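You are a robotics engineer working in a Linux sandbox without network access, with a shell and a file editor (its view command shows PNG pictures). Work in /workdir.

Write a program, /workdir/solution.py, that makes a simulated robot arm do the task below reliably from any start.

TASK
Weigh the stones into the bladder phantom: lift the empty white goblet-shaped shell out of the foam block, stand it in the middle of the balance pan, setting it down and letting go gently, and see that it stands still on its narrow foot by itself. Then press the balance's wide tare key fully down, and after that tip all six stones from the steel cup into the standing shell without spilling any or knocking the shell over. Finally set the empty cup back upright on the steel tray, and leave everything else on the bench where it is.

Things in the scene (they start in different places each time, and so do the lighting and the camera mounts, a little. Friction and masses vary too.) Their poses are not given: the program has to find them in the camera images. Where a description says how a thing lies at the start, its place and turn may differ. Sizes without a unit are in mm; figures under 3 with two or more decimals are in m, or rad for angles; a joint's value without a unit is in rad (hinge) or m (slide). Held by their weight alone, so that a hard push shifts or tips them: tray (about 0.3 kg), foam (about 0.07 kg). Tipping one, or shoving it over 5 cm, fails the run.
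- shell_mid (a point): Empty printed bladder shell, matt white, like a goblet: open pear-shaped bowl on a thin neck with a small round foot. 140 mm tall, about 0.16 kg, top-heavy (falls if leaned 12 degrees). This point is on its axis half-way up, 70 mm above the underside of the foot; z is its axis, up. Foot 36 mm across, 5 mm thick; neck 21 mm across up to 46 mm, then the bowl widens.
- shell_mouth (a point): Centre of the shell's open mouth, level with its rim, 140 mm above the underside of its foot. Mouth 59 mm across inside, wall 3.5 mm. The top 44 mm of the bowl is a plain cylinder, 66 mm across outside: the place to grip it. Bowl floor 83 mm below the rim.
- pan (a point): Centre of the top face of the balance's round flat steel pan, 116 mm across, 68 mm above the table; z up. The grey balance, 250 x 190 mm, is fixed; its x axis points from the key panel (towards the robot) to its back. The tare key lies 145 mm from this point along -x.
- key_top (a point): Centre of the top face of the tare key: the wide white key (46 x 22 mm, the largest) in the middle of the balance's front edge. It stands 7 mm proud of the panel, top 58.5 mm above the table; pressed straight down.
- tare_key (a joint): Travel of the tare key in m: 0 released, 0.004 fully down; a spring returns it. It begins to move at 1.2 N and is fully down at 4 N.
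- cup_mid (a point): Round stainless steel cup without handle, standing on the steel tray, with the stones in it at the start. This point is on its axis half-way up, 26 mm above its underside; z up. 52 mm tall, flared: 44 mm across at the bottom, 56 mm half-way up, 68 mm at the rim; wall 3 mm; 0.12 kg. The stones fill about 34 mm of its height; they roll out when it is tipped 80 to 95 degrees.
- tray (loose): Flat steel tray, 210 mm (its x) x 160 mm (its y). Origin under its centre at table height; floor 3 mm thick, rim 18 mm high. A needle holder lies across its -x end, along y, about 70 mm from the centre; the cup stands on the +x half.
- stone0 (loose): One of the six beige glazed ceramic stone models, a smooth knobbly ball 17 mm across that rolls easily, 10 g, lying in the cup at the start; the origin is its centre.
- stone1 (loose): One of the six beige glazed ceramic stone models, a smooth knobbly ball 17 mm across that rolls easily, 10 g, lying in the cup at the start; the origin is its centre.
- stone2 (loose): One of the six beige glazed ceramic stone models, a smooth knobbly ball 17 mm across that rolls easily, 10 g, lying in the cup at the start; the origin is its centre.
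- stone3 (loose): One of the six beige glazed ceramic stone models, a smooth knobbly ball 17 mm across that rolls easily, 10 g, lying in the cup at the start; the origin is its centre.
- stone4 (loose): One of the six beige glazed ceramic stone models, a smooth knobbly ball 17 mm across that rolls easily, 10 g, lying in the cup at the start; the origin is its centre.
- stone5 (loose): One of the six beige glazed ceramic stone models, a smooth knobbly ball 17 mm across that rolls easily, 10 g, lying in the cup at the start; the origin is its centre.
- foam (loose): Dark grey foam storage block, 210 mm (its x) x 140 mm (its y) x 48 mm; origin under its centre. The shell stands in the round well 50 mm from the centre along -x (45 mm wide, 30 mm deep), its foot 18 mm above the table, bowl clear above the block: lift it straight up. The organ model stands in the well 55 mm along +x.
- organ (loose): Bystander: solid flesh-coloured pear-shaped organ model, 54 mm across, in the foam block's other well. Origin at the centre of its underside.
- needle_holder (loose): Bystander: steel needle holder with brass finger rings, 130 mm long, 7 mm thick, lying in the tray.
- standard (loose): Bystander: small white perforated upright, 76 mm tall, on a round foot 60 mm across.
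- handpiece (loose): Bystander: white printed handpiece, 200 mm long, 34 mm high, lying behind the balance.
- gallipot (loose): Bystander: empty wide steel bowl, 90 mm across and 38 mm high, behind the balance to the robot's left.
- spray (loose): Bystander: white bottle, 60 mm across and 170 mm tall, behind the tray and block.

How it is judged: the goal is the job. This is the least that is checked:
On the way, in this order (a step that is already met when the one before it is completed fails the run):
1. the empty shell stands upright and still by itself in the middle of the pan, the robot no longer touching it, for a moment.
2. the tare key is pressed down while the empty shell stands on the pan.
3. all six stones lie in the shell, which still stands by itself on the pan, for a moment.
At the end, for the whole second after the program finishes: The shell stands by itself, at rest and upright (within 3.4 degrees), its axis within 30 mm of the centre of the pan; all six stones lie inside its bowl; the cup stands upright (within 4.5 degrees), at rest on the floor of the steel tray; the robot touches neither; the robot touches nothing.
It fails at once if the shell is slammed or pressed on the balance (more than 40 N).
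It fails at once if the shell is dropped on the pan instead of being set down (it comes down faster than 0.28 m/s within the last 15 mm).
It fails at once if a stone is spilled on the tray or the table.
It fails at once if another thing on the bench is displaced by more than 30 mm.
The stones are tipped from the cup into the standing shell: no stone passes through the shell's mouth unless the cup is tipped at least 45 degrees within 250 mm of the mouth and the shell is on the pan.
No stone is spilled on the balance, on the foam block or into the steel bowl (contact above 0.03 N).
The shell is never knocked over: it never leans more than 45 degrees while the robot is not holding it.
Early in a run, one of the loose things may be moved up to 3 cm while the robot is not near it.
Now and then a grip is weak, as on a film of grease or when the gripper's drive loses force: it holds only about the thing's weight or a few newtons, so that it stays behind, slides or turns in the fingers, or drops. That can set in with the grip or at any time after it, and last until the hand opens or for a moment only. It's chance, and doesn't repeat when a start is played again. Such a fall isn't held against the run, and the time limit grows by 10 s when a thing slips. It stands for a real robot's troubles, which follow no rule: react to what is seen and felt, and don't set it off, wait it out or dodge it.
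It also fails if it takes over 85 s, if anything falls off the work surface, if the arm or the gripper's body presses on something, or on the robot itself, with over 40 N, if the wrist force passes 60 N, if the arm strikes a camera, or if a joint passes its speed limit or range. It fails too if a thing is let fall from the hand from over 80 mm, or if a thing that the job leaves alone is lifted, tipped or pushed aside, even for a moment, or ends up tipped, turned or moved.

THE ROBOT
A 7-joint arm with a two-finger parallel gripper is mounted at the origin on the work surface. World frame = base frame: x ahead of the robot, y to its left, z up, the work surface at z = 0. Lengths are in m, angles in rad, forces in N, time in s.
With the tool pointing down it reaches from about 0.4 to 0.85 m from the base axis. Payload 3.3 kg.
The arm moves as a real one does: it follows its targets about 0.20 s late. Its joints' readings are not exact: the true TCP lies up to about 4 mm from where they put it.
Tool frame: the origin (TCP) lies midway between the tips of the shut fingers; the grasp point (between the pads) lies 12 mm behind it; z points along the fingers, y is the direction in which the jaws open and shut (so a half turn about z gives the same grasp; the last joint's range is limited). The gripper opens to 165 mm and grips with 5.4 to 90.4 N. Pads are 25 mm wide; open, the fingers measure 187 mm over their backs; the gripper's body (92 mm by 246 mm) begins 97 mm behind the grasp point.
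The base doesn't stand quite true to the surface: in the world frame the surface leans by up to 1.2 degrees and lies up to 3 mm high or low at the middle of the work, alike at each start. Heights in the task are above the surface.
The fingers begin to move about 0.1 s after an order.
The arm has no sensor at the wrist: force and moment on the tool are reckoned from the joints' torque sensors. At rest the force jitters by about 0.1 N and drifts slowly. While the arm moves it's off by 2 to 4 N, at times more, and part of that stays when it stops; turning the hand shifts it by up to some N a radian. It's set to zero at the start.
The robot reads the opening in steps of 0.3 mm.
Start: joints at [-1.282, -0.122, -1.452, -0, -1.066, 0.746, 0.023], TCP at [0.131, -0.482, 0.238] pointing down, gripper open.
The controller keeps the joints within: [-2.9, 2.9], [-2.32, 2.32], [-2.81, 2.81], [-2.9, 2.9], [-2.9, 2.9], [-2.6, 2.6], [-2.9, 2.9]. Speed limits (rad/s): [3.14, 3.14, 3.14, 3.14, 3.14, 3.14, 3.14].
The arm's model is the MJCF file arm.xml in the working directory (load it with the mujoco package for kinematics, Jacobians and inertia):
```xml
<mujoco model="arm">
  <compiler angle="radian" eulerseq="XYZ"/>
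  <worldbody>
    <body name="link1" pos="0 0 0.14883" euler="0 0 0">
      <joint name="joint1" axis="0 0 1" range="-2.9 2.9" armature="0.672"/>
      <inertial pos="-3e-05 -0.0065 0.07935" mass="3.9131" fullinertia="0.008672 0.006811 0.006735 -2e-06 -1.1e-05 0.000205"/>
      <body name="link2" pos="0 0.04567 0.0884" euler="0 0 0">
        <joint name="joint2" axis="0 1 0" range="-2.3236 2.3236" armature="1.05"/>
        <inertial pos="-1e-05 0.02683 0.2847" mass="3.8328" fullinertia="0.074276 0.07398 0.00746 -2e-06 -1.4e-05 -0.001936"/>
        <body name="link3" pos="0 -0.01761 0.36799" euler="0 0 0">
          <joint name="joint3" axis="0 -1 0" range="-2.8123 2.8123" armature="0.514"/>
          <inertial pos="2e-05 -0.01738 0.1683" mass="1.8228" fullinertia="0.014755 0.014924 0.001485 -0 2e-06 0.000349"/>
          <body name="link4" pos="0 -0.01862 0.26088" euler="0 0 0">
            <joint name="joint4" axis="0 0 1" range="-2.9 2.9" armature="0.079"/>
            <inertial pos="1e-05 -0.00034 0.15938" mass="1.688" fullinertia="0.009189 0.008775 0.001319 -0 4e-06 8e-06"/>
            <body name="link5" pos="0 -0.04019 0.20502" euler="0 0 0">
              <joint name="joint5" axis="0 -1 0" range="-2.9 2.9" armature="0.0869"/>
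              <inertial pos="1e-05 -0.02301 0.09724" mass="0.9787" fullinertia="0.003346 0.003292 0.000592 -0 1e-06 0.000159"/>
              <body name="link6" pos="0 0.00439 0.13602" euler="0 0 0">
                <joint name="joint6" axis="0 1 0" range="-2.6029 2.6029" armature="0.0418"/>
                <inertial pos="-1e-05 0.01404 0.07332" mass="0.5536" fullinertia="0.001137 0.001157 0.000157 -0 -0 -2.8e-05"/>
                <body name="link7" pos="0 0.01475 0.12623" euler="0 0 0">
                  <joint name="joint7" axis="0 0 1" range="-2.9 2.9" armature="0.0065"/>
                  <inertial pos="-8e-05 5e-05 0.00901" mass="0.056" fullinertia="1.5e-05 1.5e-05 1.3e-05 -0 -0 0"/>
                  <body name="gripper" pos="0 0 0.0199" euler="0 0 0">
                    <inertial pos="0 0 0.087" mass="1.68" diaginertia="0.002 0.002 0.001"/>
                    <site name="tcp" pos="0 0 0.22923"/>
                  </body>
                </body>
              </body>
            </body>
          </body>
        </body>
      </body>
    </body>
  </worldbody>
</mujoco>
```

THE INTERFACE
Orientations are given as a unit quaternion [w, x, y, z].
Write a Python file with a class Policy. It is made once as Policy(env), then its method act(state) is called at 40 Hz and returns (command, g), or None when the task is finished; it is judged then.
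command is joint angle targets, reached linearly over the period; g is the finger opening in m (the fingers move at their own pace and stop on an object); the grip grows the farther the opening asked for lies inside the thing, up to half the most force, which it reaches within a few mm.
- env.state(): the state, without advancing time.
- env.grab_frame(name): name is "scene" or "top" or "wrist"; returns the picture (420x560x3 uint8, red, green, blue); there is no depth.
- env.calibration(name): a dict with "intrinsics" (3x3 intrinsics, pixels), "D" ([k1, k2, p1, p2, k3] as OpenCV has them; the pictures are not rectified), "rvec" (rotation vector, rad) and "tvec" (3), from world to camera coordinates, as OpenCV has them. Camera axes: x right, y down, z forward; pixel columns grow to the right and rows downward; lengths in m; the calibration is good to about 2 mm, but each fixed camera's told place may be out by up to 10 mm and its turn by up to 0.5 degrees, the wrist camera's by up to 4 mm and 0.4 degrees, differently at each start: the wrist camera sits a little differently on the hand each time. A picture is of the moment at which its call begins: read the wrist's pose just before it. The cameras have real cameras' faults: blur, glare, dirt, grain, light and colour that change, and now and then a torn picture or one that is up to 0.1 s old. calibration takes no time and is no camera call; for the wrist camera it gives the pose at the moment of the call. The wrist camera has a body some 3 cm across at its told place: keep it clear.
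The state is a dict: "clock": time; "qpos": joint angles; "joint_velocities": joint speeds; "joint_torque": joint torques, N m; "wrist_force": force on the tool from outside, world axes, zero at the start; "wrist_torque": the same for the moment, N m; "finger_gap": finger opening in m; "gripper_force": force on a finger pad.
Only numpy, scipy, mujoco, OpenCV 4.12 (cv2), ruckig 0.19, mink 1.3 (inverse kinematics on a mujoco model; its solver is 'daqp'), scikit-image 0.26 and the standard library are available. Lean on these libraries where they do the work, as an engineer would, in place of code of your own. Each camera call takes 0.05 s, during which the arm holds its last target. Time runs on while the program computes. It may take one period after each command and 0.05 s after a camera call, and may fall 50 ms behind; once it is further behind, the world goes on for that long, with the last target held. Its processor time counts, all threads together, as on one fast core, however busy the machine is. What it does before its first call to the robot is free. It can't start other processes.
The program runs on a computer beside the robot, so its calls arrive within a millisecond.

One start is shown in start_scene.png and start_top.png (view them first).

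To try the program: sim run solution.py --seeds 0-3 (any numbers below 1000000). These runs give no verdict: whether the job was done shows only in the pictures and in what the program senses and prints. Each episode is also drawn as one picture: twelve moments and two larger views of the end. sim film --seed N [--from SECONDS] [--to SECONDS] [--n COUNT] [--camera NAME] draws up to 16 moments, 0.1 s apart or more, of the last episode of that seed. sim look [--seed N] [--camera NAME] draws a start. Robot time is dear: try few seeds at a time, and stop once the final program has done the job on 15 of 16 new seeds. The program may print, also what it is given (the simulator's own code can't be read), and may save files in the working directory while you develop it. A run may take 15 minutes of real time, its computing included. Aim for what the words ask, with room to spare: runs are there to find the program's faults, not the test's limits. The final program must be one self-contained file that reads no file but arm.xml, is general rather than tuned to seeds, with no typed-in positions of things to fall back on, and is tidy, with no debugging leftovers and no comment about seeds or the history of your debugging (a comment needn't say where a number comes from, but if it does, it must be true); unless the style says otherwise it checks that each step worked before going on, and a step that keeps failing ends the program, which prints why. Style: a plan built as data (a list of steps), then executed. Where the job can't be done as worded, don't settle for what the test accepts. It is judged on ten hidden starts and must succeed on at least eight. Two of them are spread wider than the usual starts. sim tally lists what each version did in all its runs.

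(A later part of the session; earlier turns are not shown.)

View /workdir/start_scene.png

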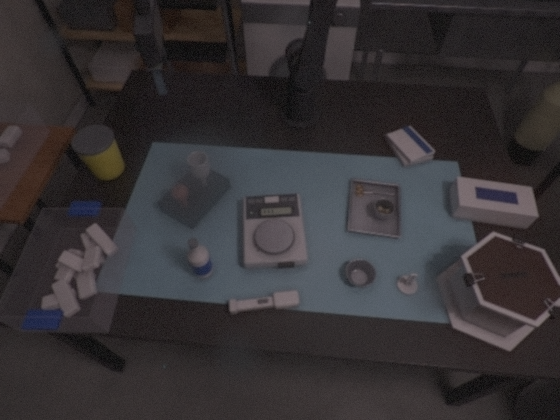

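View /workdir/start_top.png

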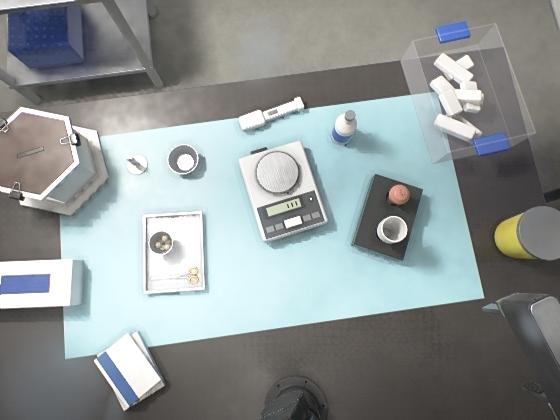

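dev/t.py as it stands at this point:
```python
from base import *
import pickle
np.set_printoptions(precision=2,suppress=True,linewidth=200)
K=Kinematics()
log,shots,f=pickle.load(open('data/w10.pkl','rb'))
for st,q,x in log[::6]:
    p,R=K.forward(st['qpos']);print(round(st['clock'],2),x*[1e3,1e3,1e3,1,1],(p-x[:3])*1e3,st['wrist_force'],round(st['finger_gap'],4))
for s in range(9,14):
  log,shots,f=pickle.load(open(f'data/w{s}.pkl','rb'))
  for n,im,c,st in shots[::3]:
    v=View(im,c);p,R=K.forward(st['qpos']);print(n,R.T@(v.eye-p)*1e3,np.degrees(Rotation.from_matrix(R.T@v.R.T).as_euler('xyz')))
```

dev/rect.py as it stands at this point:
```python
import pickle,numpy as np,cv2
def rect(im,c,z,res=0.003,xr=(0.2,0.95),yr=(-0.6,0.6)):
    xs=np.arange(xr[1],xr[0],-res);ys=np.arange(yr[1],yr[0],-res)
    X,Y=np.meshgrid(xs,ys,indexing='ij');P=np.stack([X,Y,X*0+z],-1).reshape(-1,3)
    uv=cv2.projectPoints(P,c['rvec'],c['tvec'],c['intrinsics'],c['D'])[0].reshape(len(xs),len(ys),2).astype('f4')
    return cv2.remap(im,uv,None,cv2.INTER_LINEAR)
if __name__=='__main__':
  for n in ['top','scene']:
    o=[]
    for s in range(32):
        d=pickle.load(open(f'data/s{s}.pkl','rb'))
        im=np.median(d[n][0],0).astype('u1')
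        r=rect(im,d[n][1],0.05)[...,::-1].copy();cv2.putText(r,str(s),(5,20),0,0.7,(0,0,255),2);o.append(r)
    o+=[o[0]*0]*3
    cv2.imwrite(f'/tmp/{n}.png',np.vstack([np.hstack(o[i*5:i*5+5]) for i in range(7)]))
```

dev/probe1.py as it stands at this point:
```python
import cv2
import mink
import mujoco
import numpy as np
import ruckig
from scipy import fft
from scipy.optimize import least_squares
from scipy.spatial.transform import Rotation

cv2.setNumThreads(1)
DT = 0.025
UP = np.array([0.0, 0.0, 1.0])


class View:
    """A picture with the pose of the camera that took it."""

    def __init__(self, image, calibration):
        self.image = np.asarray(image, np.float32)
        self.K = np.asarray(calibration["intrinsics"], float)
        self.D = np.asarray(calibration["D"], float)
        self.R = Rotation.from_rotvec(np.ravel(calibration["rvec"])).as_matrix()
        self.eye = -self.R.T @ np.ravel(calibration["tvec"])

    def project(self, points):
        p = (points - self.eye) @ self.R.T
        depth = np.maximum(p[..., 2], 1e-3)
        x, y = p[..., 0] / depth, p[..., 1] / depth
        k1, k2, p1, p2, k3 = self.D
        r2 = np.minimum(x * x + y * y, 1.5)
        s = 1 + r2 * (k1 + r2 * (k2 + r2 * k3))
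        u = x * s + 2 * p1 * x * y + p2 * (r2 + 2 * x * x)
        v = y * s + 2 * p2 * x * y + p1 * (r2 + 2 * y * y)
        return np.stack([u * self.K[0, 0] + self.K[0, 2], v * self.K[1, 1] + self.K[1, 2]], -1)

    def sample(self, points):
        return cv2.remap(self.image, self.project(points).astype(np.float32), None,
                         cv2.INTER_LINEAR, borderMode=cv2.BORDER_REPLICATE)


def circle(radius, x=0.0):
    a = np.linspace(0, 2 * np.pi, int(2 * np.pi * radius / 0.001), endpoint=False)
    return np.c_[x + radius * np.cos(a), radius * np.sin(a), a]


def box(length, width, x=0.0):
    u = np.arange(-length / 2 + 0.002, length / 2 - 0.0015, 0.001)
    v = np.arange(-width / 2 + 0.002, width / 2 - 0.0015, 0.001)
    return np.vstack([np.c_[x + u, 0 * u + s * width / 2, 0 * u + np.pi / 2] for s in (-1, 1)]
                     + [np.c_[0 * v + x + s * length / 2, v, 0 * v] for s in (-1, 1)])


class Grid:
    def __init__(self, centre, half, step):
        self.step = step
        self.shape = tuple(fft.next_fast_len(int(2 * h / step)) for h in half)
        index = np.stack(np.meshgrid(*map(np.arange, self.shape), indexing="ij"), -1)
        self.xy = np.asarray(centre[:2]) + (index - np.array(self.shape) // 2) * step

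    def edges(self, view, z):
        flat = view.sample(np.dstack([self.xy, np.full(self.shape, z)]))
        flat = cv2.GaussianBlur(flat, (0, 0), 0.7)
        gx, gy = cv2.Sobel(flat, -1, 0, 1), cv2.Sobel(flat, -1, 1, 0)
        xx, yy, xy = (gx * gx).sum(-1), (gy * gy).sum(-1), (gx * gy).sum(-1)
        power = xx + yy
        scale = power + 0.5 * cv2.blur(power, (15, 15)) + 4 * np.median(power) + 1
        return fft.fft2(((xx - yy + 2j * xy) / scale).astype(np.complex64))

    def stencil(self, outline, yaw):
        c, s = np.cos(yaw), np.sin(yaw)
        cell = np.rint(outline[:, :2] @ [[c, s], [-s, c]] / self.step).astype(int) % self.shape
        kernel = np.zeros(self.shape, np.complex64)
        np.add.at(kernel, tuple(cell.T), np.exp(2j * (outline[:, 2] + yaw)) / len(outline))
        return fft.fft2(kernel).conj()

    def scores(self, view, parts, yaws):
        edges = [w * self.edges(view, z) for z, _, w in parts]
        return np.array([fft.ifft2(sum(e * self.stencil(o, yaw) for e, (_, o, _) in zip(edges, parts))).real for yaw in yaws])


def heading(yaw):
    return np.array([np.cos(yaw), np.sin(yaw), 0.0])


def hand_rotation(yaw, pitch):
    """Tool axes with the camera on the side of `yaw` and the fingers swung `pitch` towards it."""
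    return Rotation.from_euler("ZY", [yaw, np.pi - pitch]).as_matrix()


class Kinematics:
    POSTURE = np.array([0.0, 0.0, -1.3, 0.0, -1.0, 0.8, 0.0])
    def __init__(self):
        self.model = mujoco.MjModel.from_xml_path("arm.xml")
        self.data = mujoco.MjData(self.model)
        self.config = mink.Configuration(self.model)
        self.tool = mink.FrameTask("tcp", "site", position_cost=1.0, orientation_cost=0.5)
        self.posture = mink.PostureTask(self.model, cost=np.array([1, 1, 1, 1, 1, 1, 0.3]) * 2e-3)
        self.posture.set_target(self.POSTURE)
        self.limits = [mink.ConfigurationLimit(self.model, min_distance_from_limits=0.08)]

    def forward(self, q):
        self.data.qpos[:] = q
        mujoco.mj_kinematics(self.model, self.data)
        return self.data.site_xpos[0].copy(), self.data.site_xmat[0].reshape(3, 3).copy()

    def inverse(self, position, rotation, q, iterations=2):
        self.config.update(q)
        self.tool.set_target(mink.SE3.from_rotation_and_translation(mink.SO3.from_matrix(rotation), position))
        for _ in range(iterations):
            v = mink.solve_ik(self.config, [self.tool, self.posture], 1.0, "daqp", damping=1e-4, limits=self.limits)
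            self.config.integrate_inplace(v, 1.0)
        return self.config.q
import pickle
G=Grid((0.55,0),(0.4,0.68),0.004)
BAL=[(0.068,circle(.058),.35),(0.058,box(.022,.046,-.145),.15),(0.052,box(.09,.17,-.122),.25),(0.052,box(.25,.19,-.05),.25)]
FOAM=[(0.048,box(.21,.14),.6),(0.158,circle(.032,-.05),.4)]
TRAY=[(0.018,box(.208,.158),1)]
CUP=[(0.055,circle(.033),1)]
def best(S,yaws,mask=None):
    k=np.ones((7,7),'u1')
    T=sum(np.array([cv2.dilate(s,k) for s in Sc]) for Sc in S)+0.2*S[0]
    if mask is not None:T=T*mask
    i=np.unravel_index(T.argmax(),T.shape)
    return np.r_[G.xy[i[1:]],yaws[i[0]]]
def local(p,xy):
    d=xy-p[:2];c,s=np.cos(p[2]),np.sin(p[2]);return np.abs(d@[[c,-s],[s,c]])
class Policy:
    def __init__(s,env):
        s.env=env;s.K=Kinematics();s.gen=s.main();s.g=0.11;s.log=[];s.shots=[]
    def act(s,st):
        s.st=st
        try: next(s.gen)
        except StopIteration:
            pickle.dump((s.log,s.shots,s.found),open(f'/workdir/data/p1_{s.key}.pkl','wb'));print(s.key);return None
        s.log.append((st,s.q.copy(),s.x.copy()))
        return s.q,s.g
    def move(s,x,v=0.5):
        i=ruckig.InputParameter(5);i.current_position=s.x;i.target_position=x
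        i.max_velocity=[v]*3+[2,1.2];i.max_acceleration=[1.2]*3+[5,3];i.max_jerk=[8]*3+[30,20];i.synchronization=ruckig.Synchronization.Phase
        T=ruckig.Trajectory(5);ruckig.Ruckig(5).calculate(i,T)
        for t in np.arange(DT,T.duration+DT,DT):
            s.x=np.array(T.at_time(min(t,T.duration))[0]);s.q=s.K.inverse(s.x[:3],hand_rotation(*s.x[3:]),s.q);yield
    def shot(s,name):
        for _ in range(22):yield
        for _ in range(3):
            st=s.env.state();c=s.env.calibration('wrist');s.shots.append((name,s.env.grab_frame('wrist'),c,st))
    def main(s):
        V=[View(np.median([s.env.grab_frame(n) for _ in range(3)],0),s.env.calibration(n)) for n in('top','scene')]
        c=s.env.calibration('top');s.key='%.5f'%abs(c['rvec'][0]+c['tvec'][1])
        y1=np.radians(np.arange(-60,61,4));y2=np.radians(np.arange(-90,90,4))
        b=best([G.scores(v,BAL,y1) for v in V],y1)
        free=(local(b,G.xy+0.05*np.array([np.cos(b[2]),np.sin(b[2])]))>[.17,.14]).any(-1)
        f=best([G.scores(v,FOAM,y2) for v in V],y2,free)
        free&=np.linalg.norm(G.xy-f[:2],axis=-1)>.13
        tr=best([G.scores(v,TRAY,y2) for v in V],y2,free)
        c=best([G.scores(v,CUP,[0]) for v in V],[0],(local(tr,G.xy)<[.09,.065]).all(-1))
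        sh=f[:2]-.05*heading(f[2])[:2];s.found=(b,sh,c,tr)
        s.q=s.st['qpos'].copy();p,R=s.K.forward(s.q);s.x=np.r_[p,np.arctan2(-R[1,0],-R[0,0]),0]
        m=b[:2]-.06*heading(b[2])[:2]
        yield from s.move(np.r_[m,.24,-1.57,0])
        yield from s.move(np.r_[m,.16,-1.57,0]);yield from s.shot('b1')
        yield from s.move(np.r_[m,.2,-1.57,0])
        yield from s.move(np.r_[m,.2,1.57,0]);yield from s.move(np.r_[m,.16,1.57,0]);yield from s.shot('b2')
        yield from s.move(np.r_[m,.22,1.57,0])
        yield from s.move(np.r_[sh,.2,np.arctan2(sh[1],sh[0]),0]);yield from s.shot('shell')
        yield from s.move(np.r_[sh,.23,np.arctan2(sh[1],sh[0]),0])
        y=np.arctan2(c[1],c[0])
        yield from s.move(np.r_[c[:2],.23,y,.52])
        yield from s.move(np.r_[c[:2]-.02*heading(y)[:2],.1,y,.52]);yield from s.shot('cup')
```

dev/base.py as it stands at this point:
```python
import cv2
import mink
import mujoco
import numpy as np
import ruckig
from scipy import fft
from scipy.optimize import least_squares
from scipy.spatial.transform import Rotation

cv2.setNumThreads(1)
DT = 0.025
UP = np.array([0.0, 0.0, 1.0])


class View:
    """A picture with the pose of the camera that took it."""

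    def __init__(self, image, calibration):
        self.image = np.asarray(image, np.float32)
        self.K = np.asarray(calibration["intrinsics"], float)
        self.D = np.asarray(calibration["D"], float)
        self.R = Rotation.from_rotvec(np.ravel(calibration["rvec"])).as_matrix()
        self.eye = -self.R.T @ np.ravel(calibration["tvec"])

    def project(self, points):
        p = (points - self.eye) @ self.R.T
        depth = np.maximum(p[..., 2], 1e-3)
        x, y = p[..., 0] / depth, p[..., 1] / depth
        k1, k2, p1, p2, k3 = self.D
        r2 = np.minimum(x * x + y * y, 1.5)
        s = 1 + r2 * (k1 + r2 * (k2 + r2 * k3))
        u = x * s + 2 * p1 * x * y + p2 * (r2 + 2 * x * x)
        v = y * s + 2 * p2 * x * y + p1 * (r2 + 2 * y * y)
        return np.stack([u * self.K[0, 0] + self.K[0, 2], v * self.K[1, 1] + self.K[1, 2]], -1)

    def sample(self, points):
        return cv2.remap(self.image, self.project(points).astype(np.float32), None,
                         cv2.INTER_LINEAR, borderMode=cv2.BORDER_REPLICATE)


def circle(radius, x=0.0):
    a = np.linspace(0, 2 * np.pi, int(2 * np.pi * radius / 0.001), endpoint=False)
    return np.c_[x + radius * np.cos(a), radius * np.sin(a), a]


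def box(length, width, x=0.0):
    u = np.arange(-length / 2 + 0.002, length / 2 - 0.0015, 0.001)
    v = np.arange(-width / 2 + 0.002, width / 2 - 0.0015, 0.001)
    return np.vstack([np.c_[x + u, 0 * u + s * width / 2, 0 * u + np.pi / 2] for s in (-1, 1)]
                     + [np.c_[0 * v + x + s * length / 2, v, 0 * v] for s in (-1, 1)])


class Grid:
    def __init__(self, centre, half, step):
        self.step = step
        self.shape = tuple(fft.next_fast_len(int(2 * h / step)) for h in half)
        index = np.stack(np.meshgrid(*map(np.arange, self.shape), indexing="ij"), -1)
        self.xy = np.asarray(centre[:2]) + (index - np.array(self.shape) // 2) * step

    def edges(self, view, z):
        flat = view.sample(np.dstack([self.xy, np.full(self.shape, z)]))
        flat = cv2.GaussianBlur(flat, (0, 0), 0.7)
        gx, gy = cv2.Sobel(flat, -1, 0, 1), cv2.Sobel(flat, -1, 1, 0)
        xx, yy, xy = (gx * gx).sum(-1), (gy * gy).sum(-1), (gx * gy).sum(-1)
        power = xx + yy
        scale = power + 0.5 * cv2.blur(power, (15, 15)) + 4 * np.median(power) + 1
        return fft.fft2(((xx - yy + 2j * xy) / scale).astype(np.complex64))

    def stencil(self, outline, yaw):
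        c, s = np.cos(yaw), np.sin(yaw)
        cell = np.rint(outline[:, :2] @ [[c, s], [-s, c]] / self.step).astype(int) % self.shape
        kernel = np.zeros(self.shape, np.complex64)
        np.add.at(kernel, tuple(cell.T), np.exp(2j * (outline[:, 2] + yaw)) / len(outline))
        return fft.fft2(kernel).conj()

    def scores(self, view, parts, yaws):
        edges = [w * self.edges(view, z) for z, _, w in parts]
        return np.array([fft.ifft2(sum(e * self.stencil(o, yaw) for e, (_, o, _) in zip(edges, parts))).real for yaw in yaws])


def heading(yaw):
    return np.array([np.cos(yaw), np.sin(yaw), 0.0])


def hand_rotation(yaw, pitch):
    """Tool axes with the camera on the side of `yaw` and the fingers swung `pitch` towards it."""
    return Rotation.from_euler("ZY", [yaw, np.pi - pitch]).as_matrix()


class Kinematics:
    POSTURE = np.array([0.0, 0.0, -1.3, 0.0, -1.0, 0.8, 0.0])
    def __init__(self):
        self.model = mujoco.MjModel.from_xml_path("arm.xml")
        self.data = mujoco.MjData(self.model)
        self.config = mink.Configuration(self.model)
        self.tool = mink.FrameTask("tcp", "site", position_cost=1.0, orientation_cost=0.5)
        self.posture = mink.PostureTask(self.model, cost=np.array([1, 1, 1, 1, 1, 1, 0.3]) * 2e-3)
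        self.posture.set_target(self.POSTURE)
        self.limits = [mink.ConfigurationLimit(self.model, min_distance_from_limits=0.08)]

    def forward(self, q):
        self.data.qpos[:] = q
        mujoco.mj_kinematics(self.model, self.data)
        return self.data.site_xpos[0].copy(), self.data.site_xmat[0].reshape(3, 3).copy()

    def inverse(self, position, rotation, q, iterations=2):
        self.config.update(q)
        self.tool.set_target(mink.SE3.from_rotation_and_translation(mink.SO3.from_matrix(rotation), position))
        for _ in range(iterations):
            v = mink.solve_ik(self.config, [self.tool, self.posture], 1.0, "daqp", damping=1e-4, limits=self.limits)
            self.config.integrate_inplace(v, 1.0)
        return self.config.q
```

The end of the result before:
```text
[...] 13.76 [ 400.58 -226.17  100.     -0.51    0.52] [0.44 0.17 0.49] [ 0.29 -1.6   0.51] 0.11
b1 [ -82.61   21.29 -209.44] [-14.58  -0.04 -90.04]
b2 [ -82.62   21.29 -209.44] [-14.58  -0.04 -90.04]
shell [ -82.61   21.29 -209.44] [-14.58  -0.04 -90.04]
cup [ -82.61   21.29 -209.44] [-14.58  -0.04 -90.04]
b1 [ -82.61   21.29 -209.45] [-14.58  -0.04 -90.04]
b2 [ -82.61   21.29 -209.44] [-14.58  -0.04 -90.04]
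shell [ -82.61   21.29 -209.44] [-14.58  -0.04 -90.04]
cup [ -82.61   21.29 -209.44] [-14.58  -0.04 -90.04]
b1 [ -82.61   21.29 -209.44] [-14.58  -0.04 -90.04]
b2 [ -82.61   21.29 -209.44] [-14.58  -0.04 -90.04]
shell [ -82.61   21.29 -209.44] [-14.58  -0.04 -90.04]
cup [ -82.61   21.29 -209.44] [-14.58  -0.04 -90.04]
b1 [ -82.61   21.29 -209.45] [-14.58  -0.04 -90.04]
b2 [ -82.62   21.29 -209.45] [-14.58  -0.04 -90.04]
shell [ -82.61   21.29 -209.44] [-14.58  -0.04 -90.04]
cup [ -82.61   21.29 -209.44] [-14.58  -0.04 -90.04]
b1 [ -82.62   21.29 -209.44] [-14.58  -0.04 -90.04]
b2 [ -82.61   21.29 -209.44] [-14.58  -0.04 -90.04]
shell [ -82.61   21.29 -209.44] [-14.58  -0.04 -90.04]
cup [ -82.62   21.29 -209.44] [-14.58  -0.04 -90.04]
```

```bash
cd /workdir; python - <<'E'
import pickle,numpy as np
print(np.std([pickle.load(open(f'data/s{s}.pkl','rb'))['st']['qpos'] for s in range(32)],0))
s=open('dev/probe1.py').read()
i=s.index('    def main(s):')
s=s[:i]+'''    def main(s):
        s.key='touch';s.found=None;s.g=0.0
        s.q=s.st['qpos'].copy();p,R=s.K.forward(s.q);s.x=np.r_[p,np.arctan2(-R[1,0],-R[0,0]),0]
        for xy in [(.55,-.36),(.7,-.12),(.34,-.12),(.56,.38)]:
            yaw=1.57 if xy[0]==.7 else 0
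            yield from s.move(np.r_[xy,.22,yaw,0])
            yield from s.move(np.r_[xy,.016,yaw,0])
            for _ in range(16):yield
            f0=s.st['wrist_force'][2]
            while s.st['wrist_force'][2]-f0<6 and s.x[2]>-.02:
                s.x[2]-=.012*DT;s.q=s.K.inverse(s.x[:3],hand_rotation(*s.x[3:]),s.q);yield
            p=s.K.forward(s.st['qpos'])[0];print(s.st['clock'],p,s.x[2])
            s.x[2]=p[2];s.q=s.K.inverse(s.x[:3],hand_rotation(*s.x[3:]),s.q)
            for _ in range(12):yield
            yield from s.move(np.r_[xy,.22,yaw,0])
'''
open('dev/probe2.py','w').write(s)
E
sim run dev/probe2.py --seeds 1; cat > dev/t.py <<'E'
from base import *
import pickle
np.set_printoptions(precision=2,suppress=True,linewidth=200)
K=Kinematics()
log,shots,f=pickle.load(open('data/p1_touch.pkl','rb'))
for st,q,x in log[::2]:
    p,R=K.forward(st['qpos'])
    if p[2]<.018 and st['clock']<12:print(round(st['clock'],2),round(x[2]*1e3,2),round(p[2]*1e3,2),st['wrist_force'],round(st['finger_gap'],4))
E
python dev/t.py
```

```text
[2.00912275e-06 1.92906810e-06 2.21604071e-06 2.72305778e-06
 2.14324464e-06 2.32000077e-06 2.23838987e-06]
seed 1: ran (24.0 s)
  peaks (forces smoothed over 0.04 s; joint_speed as a share of its limit): {'wrist_N': 12.14, 'joint_speed': 0.57}
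  printed:
    4.625 [ 0.55001593 -0.35999753 -0.00217839] -0.005600000000000028
    10.45 [ 0.70000792 -0.11997769 -0.00225416] -0.004700000000000028
    15.85 [ 0.34001424 -0.12004734  0.00332316] 0.00039999999999997134
    21.375 [0.55999644 0.38002001 0.00467421] 0.0012999999999999713
    touch
seed 1 drawn, picture: /workdir/pics/film_38_1.png
1 run
2.75 16.0 17.7 [ 1.57  6.75 -0.68] 0.0006
2.8 16.0 17.37 [ 1.15  7.19 -0.65] 0.0006
2.85 15.4 17.1 [ 1.32  7.   -0.19] 0.0006
2.9 14.8 16.87 [ 0.82  6.99 -0.44] 0.0006
2.95 14.2 16.59 [ 0.67  6.89 -0.19] 0.0006
3.0 13.6 16.19 [0.52 6.63 0.02] 0.0006
3.05 13.0 15.69 [1.39 6.86 0.41] 0.0006
3.1 12.4 15.11 [0.53 7.06 0.44] 0.0006
3.15 11.8 14.5 [1.5  7.38 0.19] 0.0006
3.2 11.2 13.87 [1.56 6.91 0.57] 0.0006
3.25 10.6 13.25 [ 2.21  6.83 -0.09] 0.0006
3.3 10.0 12.62 [1.12 6.1  0.45] 0.0006
3.35 9.4 12.01 [0.99 6.4  0.43] 0.0006
3.4 8.8 11.41 [0.85 6.62 1.08] 0.0006
3.45 8.2 10.8 [1.02 7.09 0.84] 0.0006
3.5 7.6 10.19 [1.88 7.19 0.04] 0.0006
3.55 7.0 9.6 [2.68 7.75 0.01] 0.0006
3.6 6.4 9.0 [ 2.63  7.37 -0.16] 0.0006
3.65 5.8 8.4 [ 2.09  7.02 -0.17] 0.0006
3.7 5.2 7.81 [ 2.11  7.01 -0.84] 0.0006
3.75 4.6 7.21 [ 2.41  7.47 -1.06] 0.0006
3.8 4.0 6.61 [ 1.96  8.07 -1.28] 0.0006
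3.85 3.4 6.01 [ 1.81  7.92 -1.1 ] 0.0006
3.9 2.8 5.41 [ 1.35  7.62 -0.11] 0.0006
3.95 2.2 4.81 [1.97 7.4  0.18] 0.0006
4.0 1.6 4.21 [ 1.43  7.44 -0.16] 0.0006
4.05 1.0 3.61 [ 1.03  7.43 -0.29] 0.0006
4.1 0.4 3.02 [ 1.32  7.74 -1.14] 0.0006
4.15 -0.2 2.42 [ 1.62  7.42 -0.57] 0.0006
4.2 -0.8 1.82 [ 1.54  6.71 -0.49] 0.0006
4.25 -1.4 1.22 [ 1.35  6.83 -0.65] 0.0006
4.3 -2.0 0.62 [ 0.98  7.18 -0.15] 0.0006
4.35 -2.6 0.02 [ 0.25  7.57 -0.53] 0.0006
4.4 -3.2 -0.58 [ 0.62  6.91 -0.75] 0.0006
4.45 -3.8 -1.18 [ 0.61  6.17 -0.98] 0.0006
4.5 -4.4 -1.78 [ 1.28  5.89 -0.35] 0.0006
4.55 -5.0 -2.1 [0.2  6.98 2.68] 0.0006
4.6 -5.6 -2.15 [-0.01  7.02  4.47] 0.0006
4.65 -2.18 -2.19 [-0.68  6.99  7.88] 0.0006
4.7 -2.18 -2.2 [-1.13  7.32  8.68] 0.0006
4.75 -2.18 -2.2 [-0.79  7.64  8.64] 0.0006
4.8 -2.18 -2.2 [-0.69  7.68  8.61] 0.0006
4.85 -2.18 -2.2 [-0.69  7.5   8.59] 0.0006
4.9 -2.18 -2.2 [-0.94  7.39  8.86] 0.0006
4.95 -2.01 -2.2 [-0.76  7.29  8.71] 0.0006
5.0 -0.85 -2.2 [-0.93  7.22  8.69] 0.0006
5.05 2.32 -2.2 [-0.88  7.4   8.75] 0.0006
5.1 8.32 -2.2 [-0.54  7.47  8.18] 0.0006
5.15 17.32 -2.15 [0.59 6.58 5.3 ] 0.0006
5.2 29.32 -1.85 [ 1.58  6.47 -1.9 ] 0.0006
5.25 44.32 0.42 [ 1.43  6.9  -3.01] 0.0006
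5.3 62.25 6.11 [ 1.34  6.05 -2.34] 0.0006
5.35 82.41 15.07 [ 1.07  5.52 -2.57] 0.0006
8.65 16.0 17.77 [-4.74  8.86  0.64] 0.0006
8.7 16.0 17.45 [-4.94  8.72  0.85] 0.0006
8.75 15.4 17.17 [-4.61  9.    0.83] 0.0006
8.8 14.8 16.93 [-4.87  9.27  0.67] 0.0006
8.85 14.2 16.64 [-4.72  9.23  1.19] 0.0006
8.9 13.6 16.24 [-4.91  8.97  1.65] 0.0006
8.95 13.0 15.72 [-4.92  9.02  0.72] 0.0006
9.0 12.4 15.14 [-4.78  9.1   0.69] 0.0006
9.05 11.8 14.51 [-4.19  8.94  0.49] 0.0006
9.1 11.2 13.88 [-4.21  8.24  0.45] 0.0006
9.15 10.6 13.24 [-3.87  7.77  1.18] 0.0006
9.2 10.0 12.62 [-3.94  8.19  1.25] 0.0006
9.25 9.4 12.01 [-3.85  8.62  1.  ] 0.0006
9.3 8.8 11.4 [-4.24  9.33  0.79] 0.0006
9.35 8.2 10.8 [-4.38  9.27  1.09] 0.0006
9.4 7.6 10.2 [-4.57  9.06  0.44] 0.0006
9.45 7.0 9.6 [-4.11  8.35  0.79] 0.0006
9.5 6.4 9.0 [-3.71  8.37  0.78] 0.0006
9.55 5.8 8.41 [-3.82  9.04  0.86] 0.0006
9.6 5.2 7.81 [-3.74  9.19  1.08] 0.0006
9.65 4.6 7.2 [-3.72  8.91  1.49] 0.0006
9.7 4.0 6.61 [-3.6   9.32  1.5 ] 0.0006
9.75 3.4 6.01 [-4.13  9.34  2.02] 0.0006
9.8 2.8 5.41 [-5.21  8.75  1.66] 0.0006
9.85 2.2 4.82 [-5.09  8.72  1.28] 0.0006
9.9 1.6 4.22 [-5.38  8.95  0.72] 0.0006
9.95 1.0 3.61 [-5.24  8.44  0.4 ] 0.0006
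10.0 0.4 3.02 [-5.    8.39 -0.04] 0.0006
10.05 -0.2 2.42 [-4.47  8.51  0.75] 0.0006
10.1 -0.8 1.82 [-4.56  8.31  0.48] 0.0006
10.15 -1.4 1.22 [-3.84  8.32  1.07] 0.0006
10.2 -2.0 0.62 [-3.12  8.19  0.74] 0.0006
10.25 -2.6 0.02 [-3.78  7.99  0.14] 0.0006
10.3 -3.2 -0.58 [-3.61  8.22  0.15] 0.0006
10.35 -3.8 -1.18 [-3.94  7.83  0.77] 0.0006
10.4 -4.4 -1.78 [-3.56  8.15  0.77] 0.0006
10.45 -2.25 -2.25 [-3.97  8.71  7.22] 0.0006
10.5 -2.25 -2.26 [-4.47  9.2   6.54] 0.0006
10.55 -2.25 -2.25 [-4.28  9.22  5.41] 0.0006
10.6 -2.25 -2.26 [-4.2   9.14  5.99] 0.0006
10.65 -2.25 -2.27 [-4.33  9.18  6.78] 0.0006
10.7 -2.25 -2.26 [-4.28  9.11  6.27] 0.0006
10.75 -2.23 -2.26 [-4.12  9.13  5.92] 0.0006
10.8 -1.69 -2.27 [-4.27  8.9   6.07] 0.0006
10.85 0.35 -2.26 [-4.19  9.11  6.21] 0.0006
10.9 4.87 -2.27 [-3.99  8.99  6.26] 0.0006
10.95 12.37 -2.26 [-4.08  9.11  6.03] 0.0006
11.0 22.87 -2.21 [-2.57  8.56  2.4 ] 0.0006
11.05 36.37 -1.4 [-2.47  8.91 -1.74] 0.0006
11.1 52.87 2.32 [-3.86  9.06 -3.87] 0.0006
11.15 72.04 9.61 [-3.16  7.46 -2.85] 0.0006
```

```bash
cd /workdir; cat > solution.py <<'E'
"""Stand the shell on the balance, tare, tip the stones into it and put the cup back.

The job is the list PLAN at the end of this file; Policy executes it step by step.
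All places are in the bench frame, whose plane z = 0 is the work surface.
"""
from collections import Counter, deque, namedtuple

import cv2
import mink
import mujoco
import numpy as np
import ruckig
from scipy import fft
from scipy.spatial.transform import Rotation

cv2.setNumThreads(1)

DT = 0.025
UP = np.array([0.0, 0.0, 1.0])

# The bench frame in the base frame, measured by touching the surface with the fingertips.
BENCH_TURN = Rotation.from_rotvec([0.0094, 0.0154, 0.0]).as_matrix()
BENCH_ORIGIN = np.array([0.0, 0.0, 0.0097])

# Sizes of the things.
PAN_Z, KEY_Z, KEY_OFFSET, KEY_TRAVEL = 0.068, 0.0585, 0.145, 0.004
SHELL_HEIGHT, SHELL_RADIUS, WELL_Z = 0.140, 0.033, 0.018
CUP_HEIGHT, CUP_RADIUS, CUP_FOOT_RADIUS, TRAY_Z = 0.052, 0.034, 0.022, 0.003

# How they are handled.
TRAVEL_Z = 0.24
OPEN = 0.10
SHELL_DEPTH = 0.034
CUP_DEPTH = 0.026
CUP_PITCH = np.radians(30)
POUR_YAW = np.radians(105)
POUR_TIP = np.radians(115)
LIP_BACK = 0.015
LIP_CLEARANCE = 0.009


class Setback(Exception):
    """A step's check has failed."""


def heading(yaw):
    return np.array([np.cos(yaw), np.sin(yaw), 0.0])


def bearing(point):
    return np.arctan2(point[1], point[0])


def at_height(point, z):
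    return np.array([point[0], point[1], z])


def hand_rotation(yaw, pitch):
    """Tool axes with the camera on the side of `yaw` and the fingers swung `pitch` towards it."""
    return Rotation.from_euler("ZY", [yaw, np.pi - pitch]).as_matrix()


# ---------------------------------------------------------------- vision

class View:
    """A picture with the pose of its camera in the bench frame."""

    def __init__(self, image, calibration):
        self.image = np.asarray(image, np.float32)
        self.K = np.asarray(calibration["intrinsics"], float)
        self.D = np.asarray(calibration["D"], float)
        turn = Rotation.from_rotvec(np.ravel(calibration["rvec"])).as_matrix()
        self.R = turn @ BENCH_TURN
        self.eye = BENCH_TURN.T @ (-turn.T @ np.ravel(calibration["tvec"]) - BENCH_ORIGIN)

    def project(self, points):
        p = (points - self.eye) @ self.R.T
        depth = np.maximum(p[..., 2], 1e-3)
        x, y = p[..., 0] / depth, p[..., 1] / depth
        k1, k2, p1, p2, k3 = self.D
        r2 = np.minimum(x * x + y * y, 1.5)
        s = 1 + r2 * (k1 + r2 * (k2 + r2 * k3))
        u = x * s + 2 * p1 * x * y + p2 * (r2 + 2 * x * x)
        v = y * s + 2 * p2 * x * y + p1 * (r2 + 2 * y * y)
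        return np.stack([u * self.K[0, 0] + self.K[0, 2], v * self.K[1, 1] + self.K[1, 2]], -1)

    def sample(self, points):
        return cv2.remap(self.image, self.project(points).astype(np.float32), None,
                         cv2.INTER_LINEAR, borderMode=cv2.BORDER_REPLICATE)


def circle(radius, x=0.0):
    """An outline: rows of x, y and the direction of the normal."""
    a = np.linspace(0, 2 * np.pi, int(2 * np.pi * radius / 0.001), endpoint=False)
    return np.c_[x + radius * np.cos(a), radius * np.sin(a), a]


def box(length, width, x=0.0):
    u = np.arange(-length / 2 + 0.002, length / 2 - 0.0015, 0.001)
    v = np.arange(-width / 2 + 0.002, width / 2 - 0.0015, 0.001)
    return np.vstack([np.c_[x + u, 0 * u + s * width / 2, 0 * u + np.pi / 2] for s in (-1, 1)]
                     + [np.c_[0 * v + x + s * length / 2, v, 0 * v] for s in (-1, 1)])


Part = namedtuple("Part", "z outline weight")
PAN = Part(PAN_Z, circle(0.058), 0.35)
KEY = Part(KEY_Z, box(0.022, 0.046, -KEY_OFFSET), 0.15)
BALANCE = [PAN, KEY, Part(0.052, box(0.090, 0.170, -0.122), 0.25), Part(0.052, box(0.250, 0.190, -0.050), 0.25)]
FOAM = [Part(0.048, box(0.210, 0.140), 0.6), Part(WELL_Z + SHELL_HEIGHT, circle(0.032, -0.050), 0.4)]
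TRAY = [Part(0.018, box(0.208, 0.158), 1.0)]


def rim(z, radius):
    """Outer and inner edge of a level rim."""
    return [Part(z, np.vstack([circle(radius), circle(radius - 0.003)]), 1.0)]


class Grid:
    """A level patch of the bench on which outlines are matched against the edges in a picture."""

    def __init__(self, centre, half, step):
        self.step = step
        self.shape = tuple(fft.next_fast_len(int(2 * h / step)) for h in half)
        index = np.stack(np.meshgrid(*map(np.arange, self.shape), indexing="ij"), -1)
        self.xy = np.asarray(centre[:2]) + (index - np.array(self.shape) // 2) * step

    def edges(self, view, z):
        """Spectrum of the edges as doubled angles, which depend on neither polarity nor light."""
        flat = view.sample(np.dstack([self.xy, np.full(self.shape, z)]))
        flat = cv2.GaussianBlur(flat, (0, 0), 0.7)
        gx, gy = cv2.Sobel(flat, -1, 0, 1), cv2.Sobel(flat, -1, 1, 0)
        xx, yy, xy = (gx * gx).sum(-1), (gy * gy).sum(-1), (gx * gy).sum(-1)
        power = xx + yy
        scale = power + 0.5 * cv2.blur(power, (15, 15)) + 4 * np.median(power) + 1
        return fft.fft2(((xx - yy + 2j * xy) / scale).astype(np.complex64))

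    def stencil(self, outline, yaw):
        c, s = np.cos(yaw), np.sin(yaw)
        cell = np.rint(outline[:, :2] @ [[c, s], [-s, c]] / self.step).astype(int) % self.shape
        kernel = np.zeros(self.shape, np.complex64)
        np.add.at(kernel, tuple(cell.T), np.exp(2j * (outline[:, 2] + yaw)) / len(outline))
        return fft.fft2(kernel).conj()

    def scores(self, views, parts, yaws):
        """Agreement (at most 1) for each view, yaw and cell."""
        edges = np.array([[p.weight * self.edges(v, p.z) for p in parts] for v in views])
        return np.stack([fft.ifft2((edges * [self.stencil(p.outline, yaw) for p in parts]).sum(1)).real
                         for yaw in yaws], 1)

    def best(self, scores, yaws, allowed):
        scores = scores * allowed
        i = np.unravel_index(scores.argmax(), scores.shape)
        return Match(self.xy[i[1:]], yaws[i[0]], scores[i])

    def near(self, point, distance):
        return np.linalg.norm(self.xy - point[:2], axis=-1) < distance

    def inside(self, centre, yaw, half):
        c, s = np.cos(yaw), np.sin(yaw)
        return (np.abs((self.xy - centre[:2]) @ [[c, -s], [s, c]]) < half).all(-1)


Match = namedtuple("Match", "xy yaw score")


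def survey_bench(views):
    """Rough places of the balance, the shell and the cup from the fixed cameras."""
    grid = Grid((0.55, 0.0), (0.40, 0.68), 0.004)

    def spread(maps, cells):
        return np.array([cv2.dilate(m, np.ones((cells, cells), np.uint8)) for m in maps])

    def vote(parts, yaws):
        # The cameras disagree by a centimetre or two; the first one settles the place.
        scores = grid.scores(views, parts, yaws)
        return (sum(spread(s, 7) for s in scores) + 0.2 * scores[0]) / (len(views) + 0.2)

    yaws = np.radians(np.arange(-88, 90, 4))
    balance = grid.best(vote(BALANCE, yaws), yaws, True)
    free = ~grid.inside(balance.xy - 0.05 * heading(balance.yaw)[:2], balance.yaw, (0.17, 0.14))
    foam = grid.best(vote(FOAM, yaws), yaws, free)
    free &= ~grid.near(foam.xy, 0.13)
    cups = vote([Part(TRAY_Z + CUP_HEIGHT, circle(0.033), 1.0)], [0.0])
    tray = grid.best(0.6 * vote(TRAY, yaws) + 0.4 * spread(cups, 31), yaws, free)
    cup = grid.best(cups, [0.0], grid.inside(tray.xy, tray.yaw, (0.09, 0.065)))
    shell = foam._replace(xy=foam.xy - 0.05 * heading(foam.yaw)[:2])
    return balance, shell, cup


def locate(view, parts, guess, reach, yaws=(0.0,)):
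    """Best match of `parts` within `reach` of `guess`, to a millimetre."""
    half = reach + max(np.abs(p.outline[:, :2]).max() for p in parts) + 0.01
    grid = Grid(guess, (half, half), 0.001)
    return grid.best(grid.scores([view], parts, yaws)[0], yaws, grid.near(guess, reach))


# ---------------------------------------------------------------- the arm

class Kinematics:
    POSTURE = np.array([0.0, 0.0, -1.3, 0.0, -1.0, 0.8, 0.0])

    def __init__(self):
        self.model = mujoco.MjModel.from_xml_path("arm.xml")
        self.data = mujoco.MjData(self.model)
        self.config = mink.Configuration(self.model)
        self.tool = mink.FrameTask("tcp", "site", position_cost=1.0, orientation_cost=0.5)
        self.posture = mink.PostureTask(self.model, cost=np.array([1, 1, 1, 1, 1, 1, 0.3]) * 2e-3)
        self.posture.set_target(self.POSTURE)
        self.limits = [mink.ConfigurationLimit(self.model, min_distance_from_limits=0.08)]

    def forward(self, q):
        self.data.qpos[:] = q
        mujoco.mj_kinematics(self.model, self.data)
        return (BENCH_TURN.T @ (self.data.site_xpos[0] - BENCH_ORIGIN),
                BENCH_TURN.T @ self.data.site_xmat[0].reshape(3, 3))

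    def inverse(self, pose, q):
        self.config.update(q)
        turn = mink.SO3.from_matrix(BENCH_TURN @ hand_rotation(*pose[3:]))
        self.tool.set_target(mink.SE3.from_rotation_and_translation(turn, BENCH_TURN @ pose[:3] + BENCH_ORIGIN))
        for _ in range(2):
            step = mink.solve_ik(self.config, [self.tool, self.posture], 1.0, "daqp",
                                 damping=1e-4, limits=self.limits)
            self.config.integrate_inplace(step, 1.0)
        return self.config.q


def profile(start, goal, speed, acceleration):
    """Points, a period apart, of a straight jerk-limited move from rest to rest."""
    n = len(start)
    request = ruckig.InputParameter(n)
    request.current_position, request.target_position = start, goal
    request.max_velocity, request.max_acceleration = speed, acceleration
    request.max_jerk = 8 * np.asarray(acceleration)
    request.synchronization = ruckig.Synchronization.Phase
    path = ruckig.Trajectory(n)
    ruckig.Ruckig(n).calculate(request, path)
    return [np.array(path.at_time(min(t, path.duration))[0]) for t in np.arange(DT, path.duration + DT, DT)]


class Arm:
    """Motions, as generators that yield once a period. A pose is x, y, z of the TCP, yaw, pitch."""

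    MAX_JOINT_STEP = 2.4 * DT

    def __init__(self):
        self.kinematics = Kinematics()
        self.state = self.q = self.pose = None
        self.opening = OPEN

    def sense(self, state):
        self.state = state
        self.tcp, self.axes = self.kinematics.forward(state["qpos"])
        if self.q is None:
            self.q = np.array(state["qpos"])
            self.pose = np.r_[self.tcp, bearing(-self.axes[:, 0]), 0.0]

    def tick(self):
        yield

    def wait(self, seconds):
        for _ in range(round(seconds / DT)):
            yield from self.tick()

    def step_to(self, pose):
        """Go to a neighbouring pose: in one period, unless a joint would be too fast."""
        self.pose = np.array(pose)
        goal = self.kinematics.inverse(self.pose, self.q)
        periods = max(1, int(np.ceil(np.abs(goal - self.q).max() / self.MAX_JOINT_STEP)))
        for self.q in np.linspace(self.q, goal, periods + 1)[1:]:
            yield from self.tick()

    def move(self, position, yaw=None, pitch=None, speed=0.55, acceleration=1.4):
        goal = np.r_[position, self.pose[3] if yaw is None else yaw, self.pose[4] if pitch is None else pitch]
        for pose in profile(self.pose, goal, [speed] * 3 + [2.0, 1.2], [acceleration] * 3 + [5.0, 3.0]):
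            yield from self.step_to(pose)

    def rise(self, z, **limits):
        if self.pose[2] < z:
            yield from self.move(at_height(self.pose, z), **limits)

    def settle(self):
        """Wait until the arm has caught up with its target."""
        for _ in range(32):
            yield from self.tick()
            if (np.linalg.norm(self.tcp - self.pose[:3]) < 0.0015
                    and np.abs(self.state["joint_velocities"]).max() < 0.025):
                return

    def feel_down(self, lowest, force, speed=0.012):
        """Creep down until the tool is pushed up by `force`. Returns whether it was."""
        yield from self.settle()
        readings = deque([self.state["wrist_force"][2]], maxlen=60)
        while self.pose[2] > lowest:
            yield from self.step_to(self.pose - np.r_[speed * DT * UP, 0, 0])
            if self.state["wrist_force"][2] - np.median(readings) > force:
                yield from self.step_to(np.r_[at_height(self.pose, self.tcp[2]), self.pose[3:]])
                return True
            readings.append(self.state["wrist_force"][2])
        return False

    def set_fingers(self, opening, speed):
        for self.opening in np.linspace(self.opening, opening, int(abs(opening - self.opening) / speed / DT) + 2):
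            yield from self.tick()

    def grip(self, width):
        yield from self.set_fingers(width - 0.012, 0.07)
        yield from self.wait(0.3)

    def release(self):
        self.opening = min(self.opening + 0.006, self.state["finger_gap"])
        yield from self.set_fingers(self.state["finger_gap"] + 0.004, 0.025)
        yield from self.set_fingers(OPEN, 0.1)
        yield from self.wait(0.15)


# ---------------------------------------------------------------- the steps

class Job:
    """The steps of the plan and what they have found out so far."""

    def __init__(self, env):
        self.env = env
        self.arm = Arm()
        self.mount_error = np.zeros(3)

    def photograph(self, camera, frames=3):
        """Median of some frames, which drops a torn or stale one."""
        calibration = self.env.calibration(camera)
        images = np.sort([self.env.grab_frame(camera) for _ in range(frames)], 0)
        view = View(images[frames // 2], calibration)
        if camera == "wrist":
            view.eye = view.eye + self.arm.axes @ self.mount_error
        return view

    def look_down_on(self, point, z, yaw):
        """Picture from straight above `point`, where a wrong height does not shift it."""
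        above = at_height(point, z) - hand_rotation(yaw, 0.0)[:, :2] @ self.camera_offset[:2]
        yield from self.arm.move(above, yaw, 0.0)
        yield from self.arm.settle()
        return self.photograph("wrist")

    def survey(self):
        self.camera_offset = self.arm.axes.T @ (self.photograph("wrist", 1).eye - self.arm.tcp)
        balance, shell, cup = survey_bench([self.photograph("top"), self.photograph("scene")])
        print("survey", balance, shell, cup)
        if min(balance.score, shell.score, cup.score) < 0.25:
            yield from self.arm.wait(0.5)
            raise Setback("the balance, the shell and the cup were not all found")
        self.pan, self.balance_yaw = at_height(balance.xy, PAN_Z), balance.yaw
        self.shell = at_height(shell.xy, WELL_Z + SHELL_HEIGHT)
        self.cup = at_height(cup.xy, TRAY_Z + CUP_HEIGHT)

    def measure_balance(self):
        """Look twice, half a turn apart: the difference is the error of the camera's mount."""
        found = []
        for side in (-1, 1):
            yaw = self.balance_yaw + side * np.pi / 2
            view = yield from self.look_down_on(self.pan - 0.02 * heading(self.balance_yaw), 0.20, yaw)
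            yaws = self.balance_yaw + np.radians(np.arange(-6, 7))
            found.append(locate(view, BALANCE[:3], self.pan, 0.035, yaws))
        print("balance", found)
        error = at_height(found[0].xy - found[1].xy, 0.0) / 2
        if min(f.score for f in found) < 0.25 or np.linalg.norm(error) > 0.01:
            raise Setback("the wrist camera did not find the balance")
        self.mount_error += self.arm.axes.T @ error
        self.pan = at_height((found[0].xy + found[1].xy) / 2, PAN_Z)
        self.balance_yaw = (found[0].yaw + found[1].yaw) / 2
        print("mount", self.mount_error)

    def find_rim(self, name, guess, radius, z, yaw):
        view = yield from self.look_down_on(guess, z, yaw)
        match = locate(view, rim(guess[2], radius), guess, 0.055)
        print(name, match, match.xy - guess[:2])
        if match.score < 0.3:
            raise Setback(f"the {name} is not where it should stand")
        return at_height(match.xy, guess[2])

    def grasp_shell(self):
        arm, yaw = self.arm, bearing(self.shell)
        self.shell = yield from self.find_rim("shell", self.shell, SHELL_RADIUS, 0.20, yaw)
        yield from arm.move(self.shell + 0.025 * UP)
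        yield from arm.move(self.shell - SHELL_DEPTH * UP, speed=0.2)
        yield from arm.settle()
        yield from arm.grip(2 * SHELL_RADIUS)
        self.photograph("wrist")

    def carry_shell(self):
        arm = self.arm
        grip_height = SHELL_HEIGHT - SHELL_DEPTH
        yield from arm.rise(0.135 + grip_height, speed=0.2, acceleration=0.6)
        yield from arm.settle()
        self.photograph("wrist")
        yield from arm.move(at_height(self.pan, arm.pose[2]), self.balance_yaw, speed=0.35, acceleration=0.8)
        yield from arm.settle()
        self.photograph("wrist")

    def stand_shell(self):
        arm = self.arm
        down = PAN_Z + SHELL_HEIGHT - SHELL_DEPTH
        yield from arm.move(at_height(self.pan, down + 0.007), speed=0.12, acceleration=0.6)
        touched = yield from arm.feel_down(down - 0.012, 4.0)
        print("pan touch", touched, arm.tcp[2] - down)
        yield from arm.release()
        yield from arm.rise(TRAVEL_Z, speed=0.2)

    def check_shell(self):
        self.mouth = yield from self.find_rim("shell", self.pan + SHELL_HEIGHT * UP, SHELL_RADIUS,
                                              TRAVEL_Z, self.balance_yaw)

    def tare(self):
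        arm = self.arm
        key = at_height(self.pan - KEY_OFFSET * heading(self.balance_yaw), KEY_Z)
        yield from arm.move(at_height(key, TRAVEL_Z), self.balance_yaw)
        arm.opening = 0.0
        yield from arm.move(key + 0.005 * UP, speed=0.3)
        touched = yield from arm.feel_down(KEY_Z - 0.014, 9.0)
        print("key", touched, arm.tcp - key)
        yield from arm.wait(0.3)
        yield from arm.rise(0.12)
        arm.opening = OPEN
        yield from arm.rise(TRAVEL_Z)

    def grasp_cup(self):
        arm, yaw = self.arm, bearing(self.cup)
        self.cup = yield from self.find_rim("cup", self.cup, CUP_RADIUS, 0.20, yaw)
        fingers = hand_rotation(yaw, CUP_PITCH)[:, 2]
        yield from arm.move(self.cup - 0.03 * fingers, yaw, CUP_PITCH)
        yield from arm.move(self.cup + CUP_DEPTH * fingers, speed=0.2)
        yield from arm.settle()
        yield from arm.grip(2 * CUP_RADIUS)
        self.photograph("wrist")

    def pour_pose(self, tip):
        """The pose that holds the cup, tipped by `tip`, with its lip over the shell's mouth."""
        forward = heading(POUR_YAW)
        wall_drop = CUP_HEIGHT * np.cos(tip) - (CUP_RADIUS - CUP_FOOT_RADIUS) * np.sin(tip)
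        lip = self.mouth - LIP_BACK * forward + (LIP_CLEARANCE + max(wall_drop, 0.0)) * UP
        centre = lip - CUP_RADIUS * (np.cos(tip) * forward - np.sin(tip) * UP)
        pitch = CUP_PITCH - tip
        return np.r_[centre + CUP_DEPTH * hand_rotation(POUR_YAW, pitch)[:, 2], POUR_YAW, pitch]

    def tip_cup(self, goal, speed):
        for tip, in profile([CUP_PITCH - self.arm.pose[4]], [goal], [speed], [2.0]):
            yield from self.arm.step_to(self.pour_pose(tip))

    def carry_cup(self):
        arm = self.arm
        start = self.pour_pose(0.0)
        yield from arm.rise(start[2] + 0.02, speed=0.3, acceleration=0.8)
        yield from arm.settle()
        self.photograph("wrist")
        yield from arm.move(start[:3] + 0.02 * UP, POUR_YAW, speed=0.35, acceleration=0.8)
        yield from arm.move(start[:3])
        yield from arm.settle()
        self.photograph("wrist")

    def pour(self):
        yield from self.tip_cup(np.radians(55), 0.8)
        yield from self.arm.settle()
        self.photograph("wrist")
        yield from self.tip_cup(POUR_TIP, 0.25)
        yield from self.arm.wait(0.8)
        self.photograph("wrist")
        yield from self.arm.move(self.arm.pose[:3] + 0.02 * UP)
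        yield from self.arm.move(self.pour_pose(0.0)[:3] + 0.02 * UP, pitch=CUP_PITCH)

    def return_cup(self):
        arm, yaw = self.arm, bearing(self.cup)
        fingers = hand_rotation(yaw, CUP_PITCH)[:, 2]
        down = self.cup + CUP_DEPTH * fingers
        yield from arm.move(at_height(down, arm.pose[2]), yaw)
        yield from arm.move(down + 0.007 * UP, speed=0.3, acceleration=0.8)
        yield from arm.settle()
        self.photograph("wrist")
        touched = yield from arm.feel_down(down[2] - 0.012, 4.0)
        print("tray touch", touched, arm.tcp[2] - down[2])
        yield from arm.release()
        yield from arm.move(arm.pose[:3] - 0.06 * fingers)

    def inspect(self):
        yield from self.find_rim("cup", self.cup, CUP_RADIUS, 0.20, bearing(self.cup))
        yield from self.arm.rise(TRAVEL_Z)
        yield from self.check_shell()


PLAN = [Job.survey, Job.measure_balance, Job.grasp_shell, Job.carry_shell, Job.stand_shell, Job.check_shell,
        Job.tare, Job.grasp_cup, Job.carry_cup, Job.pour, Job.return_cup, Job.inspect]


class Policy:
    def __init__(self, env):
        self.job = Job(env)
        self.run = self.execute(PLAN)

    def execute(self, plan):
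        for step in plan:
            print(round(self.job.arm.state["clock"], 1), step.__name__)
            try:
                yield from step(self.job)
            except Setback as e:
                print("stop", e)
                return

    def act(self, state):
        arm = self.job.arm
        arm.sense(state)
        try:
            next(self.run)
        except StopIteration:
            return None
        return arm.q, arm.opening
E
cat > dev/logtail.py <<'E'

import pickle as _pk
np.set_printoptions(precision=4, suppress=True, linewidth=200)
_Base = Policy
_photo = Job.photograph
_LOG = {'ticks': [], 'views': []}
def _ph(self, camera, frames=3):
    import sys
    v = _photo(self, camera, frames)
    f = sys._getframe(1); names = []
    while f is not None and len(names) < 4:
        names.append(f.f_code.co_name); f = f.f_back
    _LOG['views'].append(dict(cam=camera, who=names, t=self.arm.state['clock'], im=v.image.astype('u1'), K=v.K, D=v.D, R=v.R, eye=v.eye, tcp=self.arm.tcp, axes=self.arm.axes,
        job={k: np.copy(x) for k, x in vars(self).items() if isinstance(x, (np.ndarray, float))}))
    return v
Job.photograph = _ph
class Policy(_Base):
    def act(self, state):
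        if not _LOG['ticks']:
            c = self.job.env.calibration('top'); _LOG['key'] = '%.5f' % abs(c['rvec'][0] + c['tvec'][1]); print('KEY', _LOG['key'])
        r = _Base.act(self, state); a = self.job.arm
        _LOG['ticks'].append((state, a.tcp, a.pose.copy(), a.opening))
        if r is None or (state['clock'] > 84 and len(_LOG['ticks']) % 40 == 0):
            _pk.dump(_LOG, open('/workdir/data/run_%s.pkl' % _LOG['key'], 'wb'))
        return r
E
cat > dev/go.sh <<'E'
#!/bin/bash
cd /workdir; cat solution.py dev/logtail.py > dev/logged.py
sim run dev/logged.py --seeds $1 | tee /tmp/last.txt
grep -E "^seed [0-9]+:|KEY" /tmp/last.txt | paste - - | sed -E 's/seed ([0-9]+):.*KEY (.*)/\1 \2/' | while read s k; do mv data/run_$k.pkl data/r$s.pkl; done
E
chmod +x dev/go.sh; dev/go.sh 10
```

```text
seed 10: ran (51.83 s, 0.78 s of it while the program computed)
  peaks (forces smoothed over 0.04 s; joint_speed as a share of its limit): {'wrist_N': 12.67, 'joint_speed': 0.69}
  printed:
    KEY 2.71982
    0.0 survey
    survey Match(xy=array([ 0.634, -0.032]), yaw=np.float64(-0.13962634015954636), score=np.float32(0.5923288)) Match(xy=array([0.3525, 0.299 ]), yaw=np.float64(-0.13962634015954636), score=np.float32(0.5479246)) Match(xy=array([ 0.418, -0.236]), yaw=0.0, score=np.float32(0.5683043))
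    0.0 measure_balance
    balance [Match(xy=array([ 0.642, -0.034]), yaw=np.float64(-0.15707963267948966), score=np.float32(0.5349372)), Match(xy=array([ 0.635, -0.038]), yaw=np.float64(-0.15707963267948966), score=np.float32(0.5517435))]
    mount [-0.0025 -0.0032  0.    ]
    5.5 grasp_shell
    shell Match(xy=array([0.3545, 0.296 ]), yaw=0.0, score=np.float32(0.70702815)) [ 0.002 -0.003]
    10.1 carry_shell
    13.5 stand_shell
    pan touch True -7.409644477404664e-05
    17.0 check_shell
    shell Match(xy=array([ 0.6405, -0.036 ]), yaw=0.0, score=np.float32(0.54375017)) [0.002 0.   ]
    18.0 tare
    key True [ 0.0001 -0.     -0.0043]
    22.7 grasp_cup
    cup Match(xy=array([ 0.417, -0.241]), yaw=0.0, score=np.float32(0.48280385)) [-0.001 -0.005]
    26.9 carry_cup
    31.1 pour
    41.4 return_cup
    tray touch True 0.00010273423791559017
    47.2 inspect
    cup Match(xy=array([ 0.419, -0.245]), yaw=0.0, score=np.float32(0.4971575)) [ 0.002 -0.004]
    shell Match(xy=array([ 0.6395, -0.036 ]), yaw=0.0, score=np.float32(0.54585195)) [0.001 0.   ]
seed 10 drawn, picture: /workdir/pics/film_39_10.png
1 run
```

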